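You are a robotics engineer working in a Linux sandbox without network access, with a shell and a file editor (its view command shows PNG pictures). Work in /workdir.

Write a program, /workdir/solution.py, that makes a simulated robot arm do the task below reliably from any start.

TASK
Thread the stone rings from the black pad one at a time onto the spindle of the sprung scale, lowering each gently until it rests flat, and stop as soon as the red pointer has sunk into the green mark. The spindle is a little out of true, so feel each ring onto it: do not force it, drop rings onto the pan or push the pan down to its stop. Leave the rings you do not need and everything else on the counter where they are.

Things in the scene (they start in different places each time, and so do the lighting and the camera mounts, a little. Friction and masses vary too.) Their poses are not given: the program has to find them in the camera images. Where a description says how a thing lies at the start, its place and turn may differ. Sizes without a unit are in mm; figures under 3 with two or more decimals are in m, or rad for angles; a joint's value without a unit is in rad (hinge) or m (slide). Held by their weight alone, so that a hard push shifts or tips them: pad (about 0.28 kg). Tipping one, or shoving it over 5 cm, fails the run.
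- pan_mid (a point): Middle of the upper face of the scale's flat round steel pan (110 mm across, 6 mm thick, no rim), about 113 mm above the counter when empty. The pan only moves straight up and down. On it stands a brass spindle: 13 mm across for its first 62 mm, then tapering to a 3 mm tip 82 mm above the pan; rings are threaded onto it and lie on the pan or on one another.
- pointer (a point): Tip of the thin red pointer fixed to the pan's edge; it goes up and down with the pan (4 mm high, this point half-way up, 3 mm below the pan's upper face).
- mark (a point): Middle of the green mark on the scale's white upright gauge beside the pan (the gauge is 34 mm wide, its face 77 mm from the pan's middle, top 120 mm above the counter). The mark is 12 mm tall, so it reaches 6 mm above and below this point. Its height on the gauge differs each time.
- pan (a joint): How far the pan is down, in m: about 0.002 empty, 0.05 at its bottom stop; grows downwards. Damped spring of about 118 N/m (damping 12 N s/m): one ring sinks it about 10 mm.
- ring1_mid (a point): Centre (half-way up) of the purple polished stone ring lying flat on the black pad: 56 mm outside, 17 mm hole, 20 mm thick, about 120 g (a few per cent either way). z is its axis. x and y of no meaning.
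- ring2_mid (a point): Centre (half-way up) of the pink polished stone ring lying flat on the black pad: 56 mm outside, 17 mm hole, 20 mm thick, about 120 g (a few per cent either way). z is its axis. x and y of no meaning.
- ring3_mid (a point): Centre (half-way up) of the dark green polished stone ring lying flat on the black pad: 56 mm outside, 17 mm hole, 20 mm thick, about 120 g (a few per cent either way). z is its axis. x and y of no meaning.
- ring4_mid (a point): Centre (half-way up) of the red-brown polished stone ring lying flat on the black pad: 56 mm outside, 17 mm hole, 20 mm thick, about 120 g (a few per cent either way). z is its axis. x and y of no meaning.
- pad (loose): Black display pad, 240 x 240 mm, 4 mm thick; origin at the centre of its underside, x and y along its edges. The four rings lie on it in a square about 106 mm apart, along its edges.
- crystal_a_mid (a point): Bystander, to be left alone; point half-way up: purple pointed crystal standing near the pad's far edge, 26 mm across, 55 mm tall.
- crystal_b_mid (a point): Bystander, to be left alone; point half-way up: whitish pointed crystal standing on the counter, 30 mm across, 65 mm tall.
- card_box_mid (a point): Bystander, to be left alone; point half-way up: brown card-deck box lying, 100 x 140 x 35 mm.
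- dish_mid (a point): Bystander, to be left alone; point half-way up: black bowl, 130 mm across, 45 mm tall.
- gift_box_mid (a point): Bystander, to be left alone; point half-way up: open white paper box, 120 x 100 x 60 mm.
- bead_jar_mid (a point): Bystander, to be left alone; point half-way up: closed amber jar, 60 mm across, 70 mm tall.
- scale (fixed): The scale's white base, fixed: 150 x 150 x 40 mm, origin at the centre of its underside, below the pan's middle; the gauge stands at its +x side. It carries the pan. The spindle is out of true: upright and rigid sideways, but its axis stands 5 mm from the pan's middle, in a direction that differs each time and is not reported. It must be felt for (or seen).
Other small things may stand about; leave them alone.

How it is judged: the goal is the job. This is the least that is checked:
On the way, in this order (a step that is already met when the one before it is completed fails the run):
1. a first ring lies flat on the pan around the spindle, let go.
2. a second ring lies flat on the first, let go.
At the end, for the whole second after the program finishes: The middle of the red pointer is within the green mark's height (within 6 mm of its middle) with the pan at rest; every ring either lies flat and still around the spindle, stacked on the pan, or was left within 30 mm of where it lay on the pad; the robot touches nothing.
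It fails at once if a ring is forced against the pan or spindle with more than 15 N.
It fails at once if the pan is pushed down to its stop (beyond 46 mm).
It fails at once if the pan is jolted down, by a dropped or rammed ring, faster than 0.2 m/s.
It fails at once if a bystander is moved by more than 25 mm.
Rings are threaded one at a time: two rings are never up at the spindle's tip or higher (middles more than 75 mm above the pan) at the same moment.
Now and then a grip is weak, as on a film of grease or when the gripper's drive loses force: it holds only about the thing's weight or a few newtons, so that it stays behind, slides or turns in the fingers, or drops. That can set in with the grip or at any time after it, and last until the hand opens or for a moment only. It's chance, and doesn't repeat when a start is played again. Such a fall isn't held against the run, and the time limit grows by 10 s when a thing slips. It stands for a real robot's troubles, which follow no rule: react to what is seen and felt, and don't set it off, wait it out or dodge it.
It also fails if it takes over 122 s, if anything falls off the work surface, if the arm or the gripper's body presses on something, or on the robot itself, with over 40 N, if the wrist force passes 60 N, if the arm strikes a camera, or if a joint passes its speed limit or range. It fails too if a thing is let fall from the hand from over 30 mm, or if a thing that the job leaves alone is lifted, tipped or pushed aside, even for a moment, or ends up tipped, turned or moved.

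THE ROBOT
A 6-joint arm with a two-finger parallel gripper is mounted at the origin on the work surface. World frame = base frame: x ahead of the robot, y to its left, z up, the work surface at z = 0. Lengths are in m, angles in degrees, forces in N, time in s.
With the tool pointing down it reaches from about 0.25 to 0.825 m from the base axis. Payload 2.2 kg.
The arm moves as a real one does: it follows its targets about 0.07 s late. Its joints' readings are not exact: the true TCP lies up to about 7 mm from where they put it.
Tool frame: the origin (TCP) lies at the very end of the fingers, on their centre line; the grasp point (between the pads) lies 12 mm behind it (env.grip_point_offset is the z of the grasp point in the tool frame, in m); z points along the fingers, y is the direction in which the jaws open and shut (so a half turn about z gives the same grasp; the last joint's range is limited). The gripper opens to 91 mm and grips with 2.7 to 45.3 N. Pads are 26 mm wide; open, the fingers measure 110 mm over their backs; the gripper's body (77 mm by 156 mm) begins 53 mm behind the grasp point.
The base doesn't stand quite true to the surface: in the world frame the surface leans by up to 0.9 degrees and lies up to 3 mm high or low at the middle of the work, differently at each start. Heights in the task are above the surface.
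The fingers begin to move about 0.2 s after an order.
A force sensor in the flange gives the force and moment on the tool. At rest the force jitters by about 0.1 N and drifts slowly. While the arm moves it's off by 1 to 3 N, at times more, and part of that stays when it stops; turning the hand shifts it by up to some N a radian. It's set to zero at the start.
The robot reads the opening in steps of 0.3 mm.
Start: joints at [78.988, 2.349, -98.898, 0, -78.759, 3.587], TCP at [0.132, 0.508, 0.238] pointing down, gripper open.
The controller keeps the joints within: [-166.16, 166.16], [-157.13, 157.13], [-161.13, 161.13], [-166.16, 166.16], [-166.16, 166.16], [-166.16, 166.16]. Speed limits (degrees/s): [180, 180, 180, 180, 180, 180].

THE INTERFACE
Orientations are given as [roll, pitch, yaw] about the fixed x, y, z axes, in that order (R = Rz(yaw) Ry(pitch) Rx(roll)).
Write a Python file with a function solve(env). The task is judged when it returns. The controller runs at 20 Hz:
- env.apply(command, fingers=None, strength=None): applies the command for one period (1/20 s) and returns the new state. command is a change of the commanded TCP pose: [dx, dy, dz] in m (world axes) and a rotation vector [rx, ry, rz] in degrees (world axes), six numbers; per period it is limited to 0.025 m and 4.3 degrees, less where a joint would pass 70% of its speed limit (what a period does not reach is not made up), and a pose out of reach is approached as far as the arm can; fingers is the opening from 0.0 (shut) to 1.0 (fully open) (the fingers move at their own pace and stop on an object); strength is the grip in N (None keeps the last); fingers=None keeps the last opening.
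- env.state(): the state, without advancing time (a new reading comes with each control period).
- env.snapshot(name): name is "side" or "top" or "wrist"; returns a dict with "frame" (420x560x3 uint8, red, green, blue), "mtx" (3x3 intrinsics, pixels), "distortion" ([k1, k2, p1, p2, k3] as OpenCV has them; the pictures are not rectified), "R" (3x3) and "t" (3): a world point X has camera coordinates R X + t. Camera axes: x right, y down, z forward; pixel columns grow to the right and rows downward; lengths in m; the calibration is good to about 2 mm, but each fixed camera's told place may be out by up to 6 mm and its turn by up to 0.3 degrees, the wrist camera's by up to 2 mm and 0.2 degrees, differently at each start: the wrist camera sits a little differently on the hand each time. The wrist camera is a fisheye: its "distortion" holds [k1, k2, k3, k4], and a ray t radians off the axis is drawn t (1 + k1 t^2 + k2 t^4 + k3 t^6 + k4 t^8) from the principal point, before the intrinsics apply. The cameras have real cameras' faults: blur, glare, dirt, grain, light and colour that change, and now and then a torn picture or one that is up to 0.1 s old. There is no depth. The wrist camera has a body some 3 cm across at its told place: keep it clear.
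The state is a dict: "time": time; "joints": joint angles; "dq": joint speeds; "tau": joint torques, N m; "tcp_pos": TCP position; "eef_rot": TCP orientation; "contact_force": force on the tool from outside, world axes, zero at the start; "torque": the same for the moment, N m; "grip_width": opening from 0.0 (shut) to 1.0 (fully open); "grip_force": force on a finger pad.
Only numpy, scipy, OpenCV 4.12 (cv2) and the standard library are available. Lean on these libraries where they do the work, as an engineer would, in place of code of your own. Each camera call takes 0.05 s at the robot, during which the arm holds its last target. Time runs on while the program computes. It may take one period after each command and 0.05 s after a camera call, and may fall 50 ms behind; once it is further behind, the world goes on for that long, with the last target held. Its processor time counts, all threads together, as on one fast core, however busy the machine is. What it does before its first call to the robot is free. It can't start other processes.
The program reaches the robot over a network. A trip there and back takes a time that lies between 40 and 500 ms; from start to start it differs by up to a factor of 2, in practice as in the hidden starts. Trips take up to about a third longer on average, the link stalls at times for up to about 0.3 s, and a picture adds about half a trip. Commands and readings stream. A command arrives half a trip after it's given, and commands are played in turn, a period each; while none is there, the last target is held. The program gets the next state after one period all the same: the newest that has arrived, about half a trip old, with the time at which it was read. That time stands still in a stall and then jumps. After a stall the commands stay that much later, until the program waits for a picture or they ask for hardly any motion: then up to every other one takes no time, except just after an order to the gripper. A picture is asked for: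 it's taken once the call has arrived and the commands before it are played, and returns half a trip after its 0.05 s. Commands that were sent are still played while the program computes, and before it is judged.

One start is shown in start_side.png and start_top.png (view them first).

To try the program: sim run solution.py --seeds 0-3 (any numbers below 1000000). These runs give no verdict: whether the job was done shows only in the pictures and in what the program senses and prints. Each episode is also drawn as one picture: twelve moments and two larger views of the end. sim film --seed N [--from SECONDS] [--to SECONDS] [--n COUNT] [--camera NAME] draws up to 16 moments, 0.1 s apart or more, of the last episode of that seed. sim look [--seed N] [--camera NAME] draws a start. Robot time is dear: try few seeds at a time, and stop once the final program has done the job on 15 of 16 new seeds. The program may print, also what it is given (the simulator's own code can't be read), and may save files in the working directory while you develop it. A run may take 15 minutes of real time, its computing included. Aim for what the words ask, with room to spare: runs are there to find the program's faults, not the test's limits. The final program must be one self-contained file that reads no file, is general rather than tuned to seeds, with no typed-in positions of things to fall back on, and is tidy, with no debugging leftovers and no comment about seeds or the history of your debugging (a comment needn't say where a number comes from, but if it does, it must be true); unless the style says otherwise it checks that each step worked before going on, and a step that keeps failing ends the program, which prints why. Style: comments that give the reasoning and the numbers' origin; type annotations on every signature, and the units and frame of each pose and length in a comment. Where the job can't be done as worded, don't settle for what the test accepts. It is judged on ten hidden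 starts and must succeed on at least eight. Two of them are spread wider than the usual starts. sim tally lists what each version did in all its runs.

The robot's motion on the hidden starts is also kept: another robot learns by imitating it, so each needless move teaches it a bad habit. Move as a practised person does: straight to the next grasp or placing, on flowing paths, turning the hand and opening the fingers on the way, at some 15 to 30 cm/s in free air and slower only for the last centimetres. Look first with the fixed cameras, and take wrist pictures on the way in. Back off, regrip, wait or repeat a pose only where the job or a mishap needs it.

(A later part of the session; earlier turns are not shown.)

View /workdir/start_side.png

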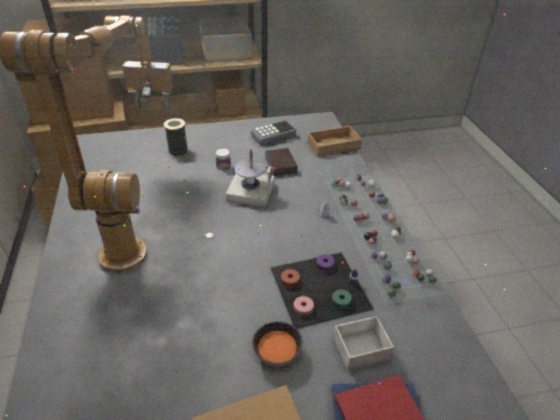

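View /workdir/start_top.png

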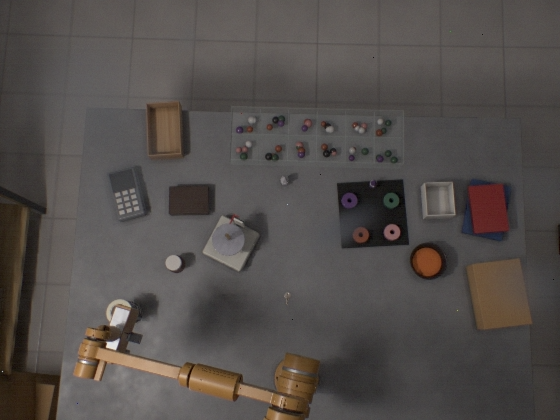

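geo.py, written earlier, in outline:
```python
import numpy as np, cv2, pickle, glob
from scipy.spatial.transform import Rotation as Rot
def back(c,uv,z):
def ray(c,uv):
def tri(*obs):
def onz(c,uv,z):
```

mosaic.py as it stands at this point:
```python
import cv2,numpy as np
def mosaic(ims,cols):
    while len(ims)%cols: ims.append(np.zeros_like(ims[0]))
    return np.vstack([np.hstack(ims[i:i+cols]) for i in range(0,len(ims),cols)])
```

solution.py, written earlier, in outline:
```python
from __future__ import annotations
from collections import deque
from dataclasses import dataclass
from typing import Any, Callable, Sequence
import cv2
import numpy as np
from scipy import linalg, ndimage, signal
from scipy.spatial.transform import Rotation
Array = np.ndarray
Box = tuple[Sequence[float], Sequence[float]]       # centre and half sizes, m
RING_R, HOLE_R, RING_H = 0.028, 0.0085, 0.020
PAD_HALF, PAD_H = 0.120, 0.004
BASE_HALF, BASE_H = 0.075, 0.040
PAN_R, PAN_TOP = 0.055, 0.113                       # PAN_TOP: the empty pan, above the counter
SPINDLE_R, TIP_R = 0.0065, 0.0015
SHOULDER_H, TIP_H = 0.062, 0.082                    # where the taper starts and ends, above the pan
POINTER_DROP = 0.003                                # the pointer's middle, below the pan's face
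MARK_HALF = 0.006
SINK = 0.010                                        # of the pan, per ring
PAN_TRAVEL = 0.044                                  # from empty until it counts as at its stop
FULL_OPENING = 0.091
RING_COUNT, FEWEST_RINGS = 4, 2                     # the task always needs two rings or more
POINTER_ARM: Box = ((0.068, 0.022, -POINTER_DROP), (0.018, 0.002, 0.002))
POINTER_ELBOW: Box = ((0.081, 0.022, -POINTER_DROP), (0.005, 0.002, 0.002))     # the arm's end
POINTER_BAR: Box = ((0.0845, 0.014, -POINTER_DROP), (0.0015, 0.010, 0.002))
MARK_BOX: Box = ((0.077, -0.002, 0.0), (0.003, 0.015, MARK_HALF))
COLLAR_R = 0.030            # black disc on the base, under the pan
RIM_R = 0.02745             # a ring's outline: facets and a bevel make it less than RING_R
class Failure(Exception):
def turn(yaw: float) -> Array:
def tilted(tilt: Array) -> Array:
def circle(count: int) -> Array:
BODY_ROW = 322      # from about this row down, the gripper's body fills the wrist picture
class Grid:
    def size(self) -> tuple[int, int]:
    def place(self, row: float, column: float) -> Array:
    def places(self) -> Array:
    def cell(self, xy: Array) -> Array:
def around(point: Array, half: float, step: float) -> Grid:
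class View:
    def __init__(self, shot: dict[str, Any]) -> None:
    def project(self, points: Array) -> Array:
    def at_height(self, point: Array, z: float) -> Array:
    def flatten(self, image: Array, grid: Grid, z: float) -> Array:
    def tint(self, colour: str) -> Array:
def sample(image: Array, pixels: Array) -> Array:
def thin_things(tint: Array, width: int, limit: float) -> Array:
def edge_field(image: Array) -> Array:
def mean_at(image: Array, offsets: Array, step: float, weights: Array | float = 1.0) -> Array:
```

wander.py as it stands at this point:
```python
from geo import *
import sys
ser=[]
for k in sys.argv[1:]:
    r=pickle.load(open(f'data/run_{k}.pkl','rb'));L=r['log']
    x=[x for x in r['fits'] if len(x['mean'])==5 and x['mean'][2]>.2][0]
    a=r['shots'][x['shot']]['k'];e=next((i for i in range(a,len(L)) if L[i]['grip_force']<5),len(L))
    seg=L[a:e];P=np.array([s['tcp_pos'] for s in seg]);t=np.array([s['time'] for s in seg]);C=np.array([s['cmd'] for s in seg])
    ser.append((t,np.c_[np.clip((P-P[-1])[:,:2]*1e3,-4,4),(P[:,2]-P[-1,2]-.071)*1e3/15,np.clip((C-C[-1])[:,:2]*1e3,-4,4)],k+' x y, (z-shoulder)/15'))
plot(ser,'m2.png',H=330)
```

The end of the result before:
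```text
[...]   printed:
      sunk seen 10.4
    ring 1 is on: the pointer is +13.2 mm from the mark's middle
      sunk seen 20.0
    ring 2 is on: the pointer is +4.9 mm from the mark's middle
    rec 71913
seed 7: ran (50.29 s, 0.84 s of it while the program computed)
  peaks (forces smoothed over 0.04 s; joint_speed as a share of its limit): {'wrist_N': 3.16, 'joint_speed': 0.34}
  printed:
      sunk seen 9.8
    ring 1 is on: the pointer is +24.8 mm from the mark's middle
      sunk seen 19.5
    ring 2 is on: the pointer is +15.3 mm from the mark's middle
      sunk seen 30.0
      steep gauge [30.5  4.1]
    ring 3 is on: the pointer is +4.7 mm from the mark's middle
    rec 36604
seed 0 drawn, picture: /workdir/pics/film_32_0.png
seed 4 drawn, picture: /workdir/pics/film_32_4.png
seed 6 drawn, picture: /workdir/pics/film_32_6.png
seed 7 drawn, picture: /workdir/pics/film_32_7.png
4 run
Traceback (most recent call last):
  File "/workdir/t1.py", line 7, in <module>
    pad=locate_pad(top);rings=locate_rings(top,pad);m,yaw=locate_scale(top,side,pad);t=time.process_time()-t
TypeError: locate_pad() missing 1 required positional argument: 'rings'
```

```bash
cd /workdir; cat > regauge.py <<'E'
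import sys
import solution as S
from solution import *
from geo import *;from mosaic import *
_fit=S.fit;last={}
def fit2(view,parts,prior,start,drift=0.):
    e,sh=_fit(view,parts,prior,start,drift);last.update(e=e,sh=sh,parts=parts);return e,sh
S.fit=fit2
ims=[]
for k in sys.argv[1:]:
    r=pickle.load(open(f'data/run_{k}.pkl','rb'));row=[];sc=Scale(np.zeros(2),0)
    F=[f for f in r['fits'] if len(f['mean'])==10];K=[f for f in F if abs(f['mean'][9])<1e-3][-1]
    for f in F:
        if f['mean'][9]<1e-3: continue
        sc.known=Estimate(K['mean'].copy(),np.diag(np.square([.003]*3+[.005]*2+[.01,.001,.001,.02,1e-5])) if 0 else np.diag(K['sd']**2))
        s=r['shots'][f['shot']];v=View(s);g=sc.read_gauge(v);row.append('%s%s'%('S' if s.get('tag') else '',np.round(np.array(g or 0)*1e3,1)))
        sc.known.cov[:3,:3]=np.eye(3)*.001**2
        e,_=_fit(v,last['parts'],Estimate(last['e'].mean,sc.known.cov+np.diag([0]*9+[1e-5])),last['e'].mean)
        P=[seen(v,[p.place(e.mean)],p.outline(v,p.place(e.mean))[0])[0] for p in last['parts']]
        fr=s['frame'][...,::-1];c=(P[0].mean(0)+[-48,-30]).astype(int)
        im=cv2.resize(cv2.convertScaleAbs(fr[c[1]:c[1]+60,c[0]:c[0]+80],alpha=220/np.percentile(fr[:330],97)),None,fx=6,fy=6,interpolation=cv2.INTER_CUBIC)
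        for u in np.vstack(P): cv2.circle(im,tuple(((u-c+.5)*6-.5).round().astype(int).tolist()),1,(255,0,0))
        cv2.putText(im,k+' %s %s'%(row[-1],np.round(last['sh'],2)),(5,350),0,.5,(0,0,255));ims.append(im)
    print(k,*row)
cv2.imwrite('m1.png',mosaic(ims[:20],4))
E
python3 regauge.py 12209 72725 71913 36604
```

View /workdir/m1.png

```text
12209 [11.  10.5] [21.5  1.8] S[20.7  3.1]
72725 [ 9.8 11.5] [19.7  2.1] S[19.4  1.2]
71913 [10.2 13.1] [20.3  4.9]
36604 [10.  24.9] [19.8 15.3] [30.2  4.7] S[30.4  4.1]
```

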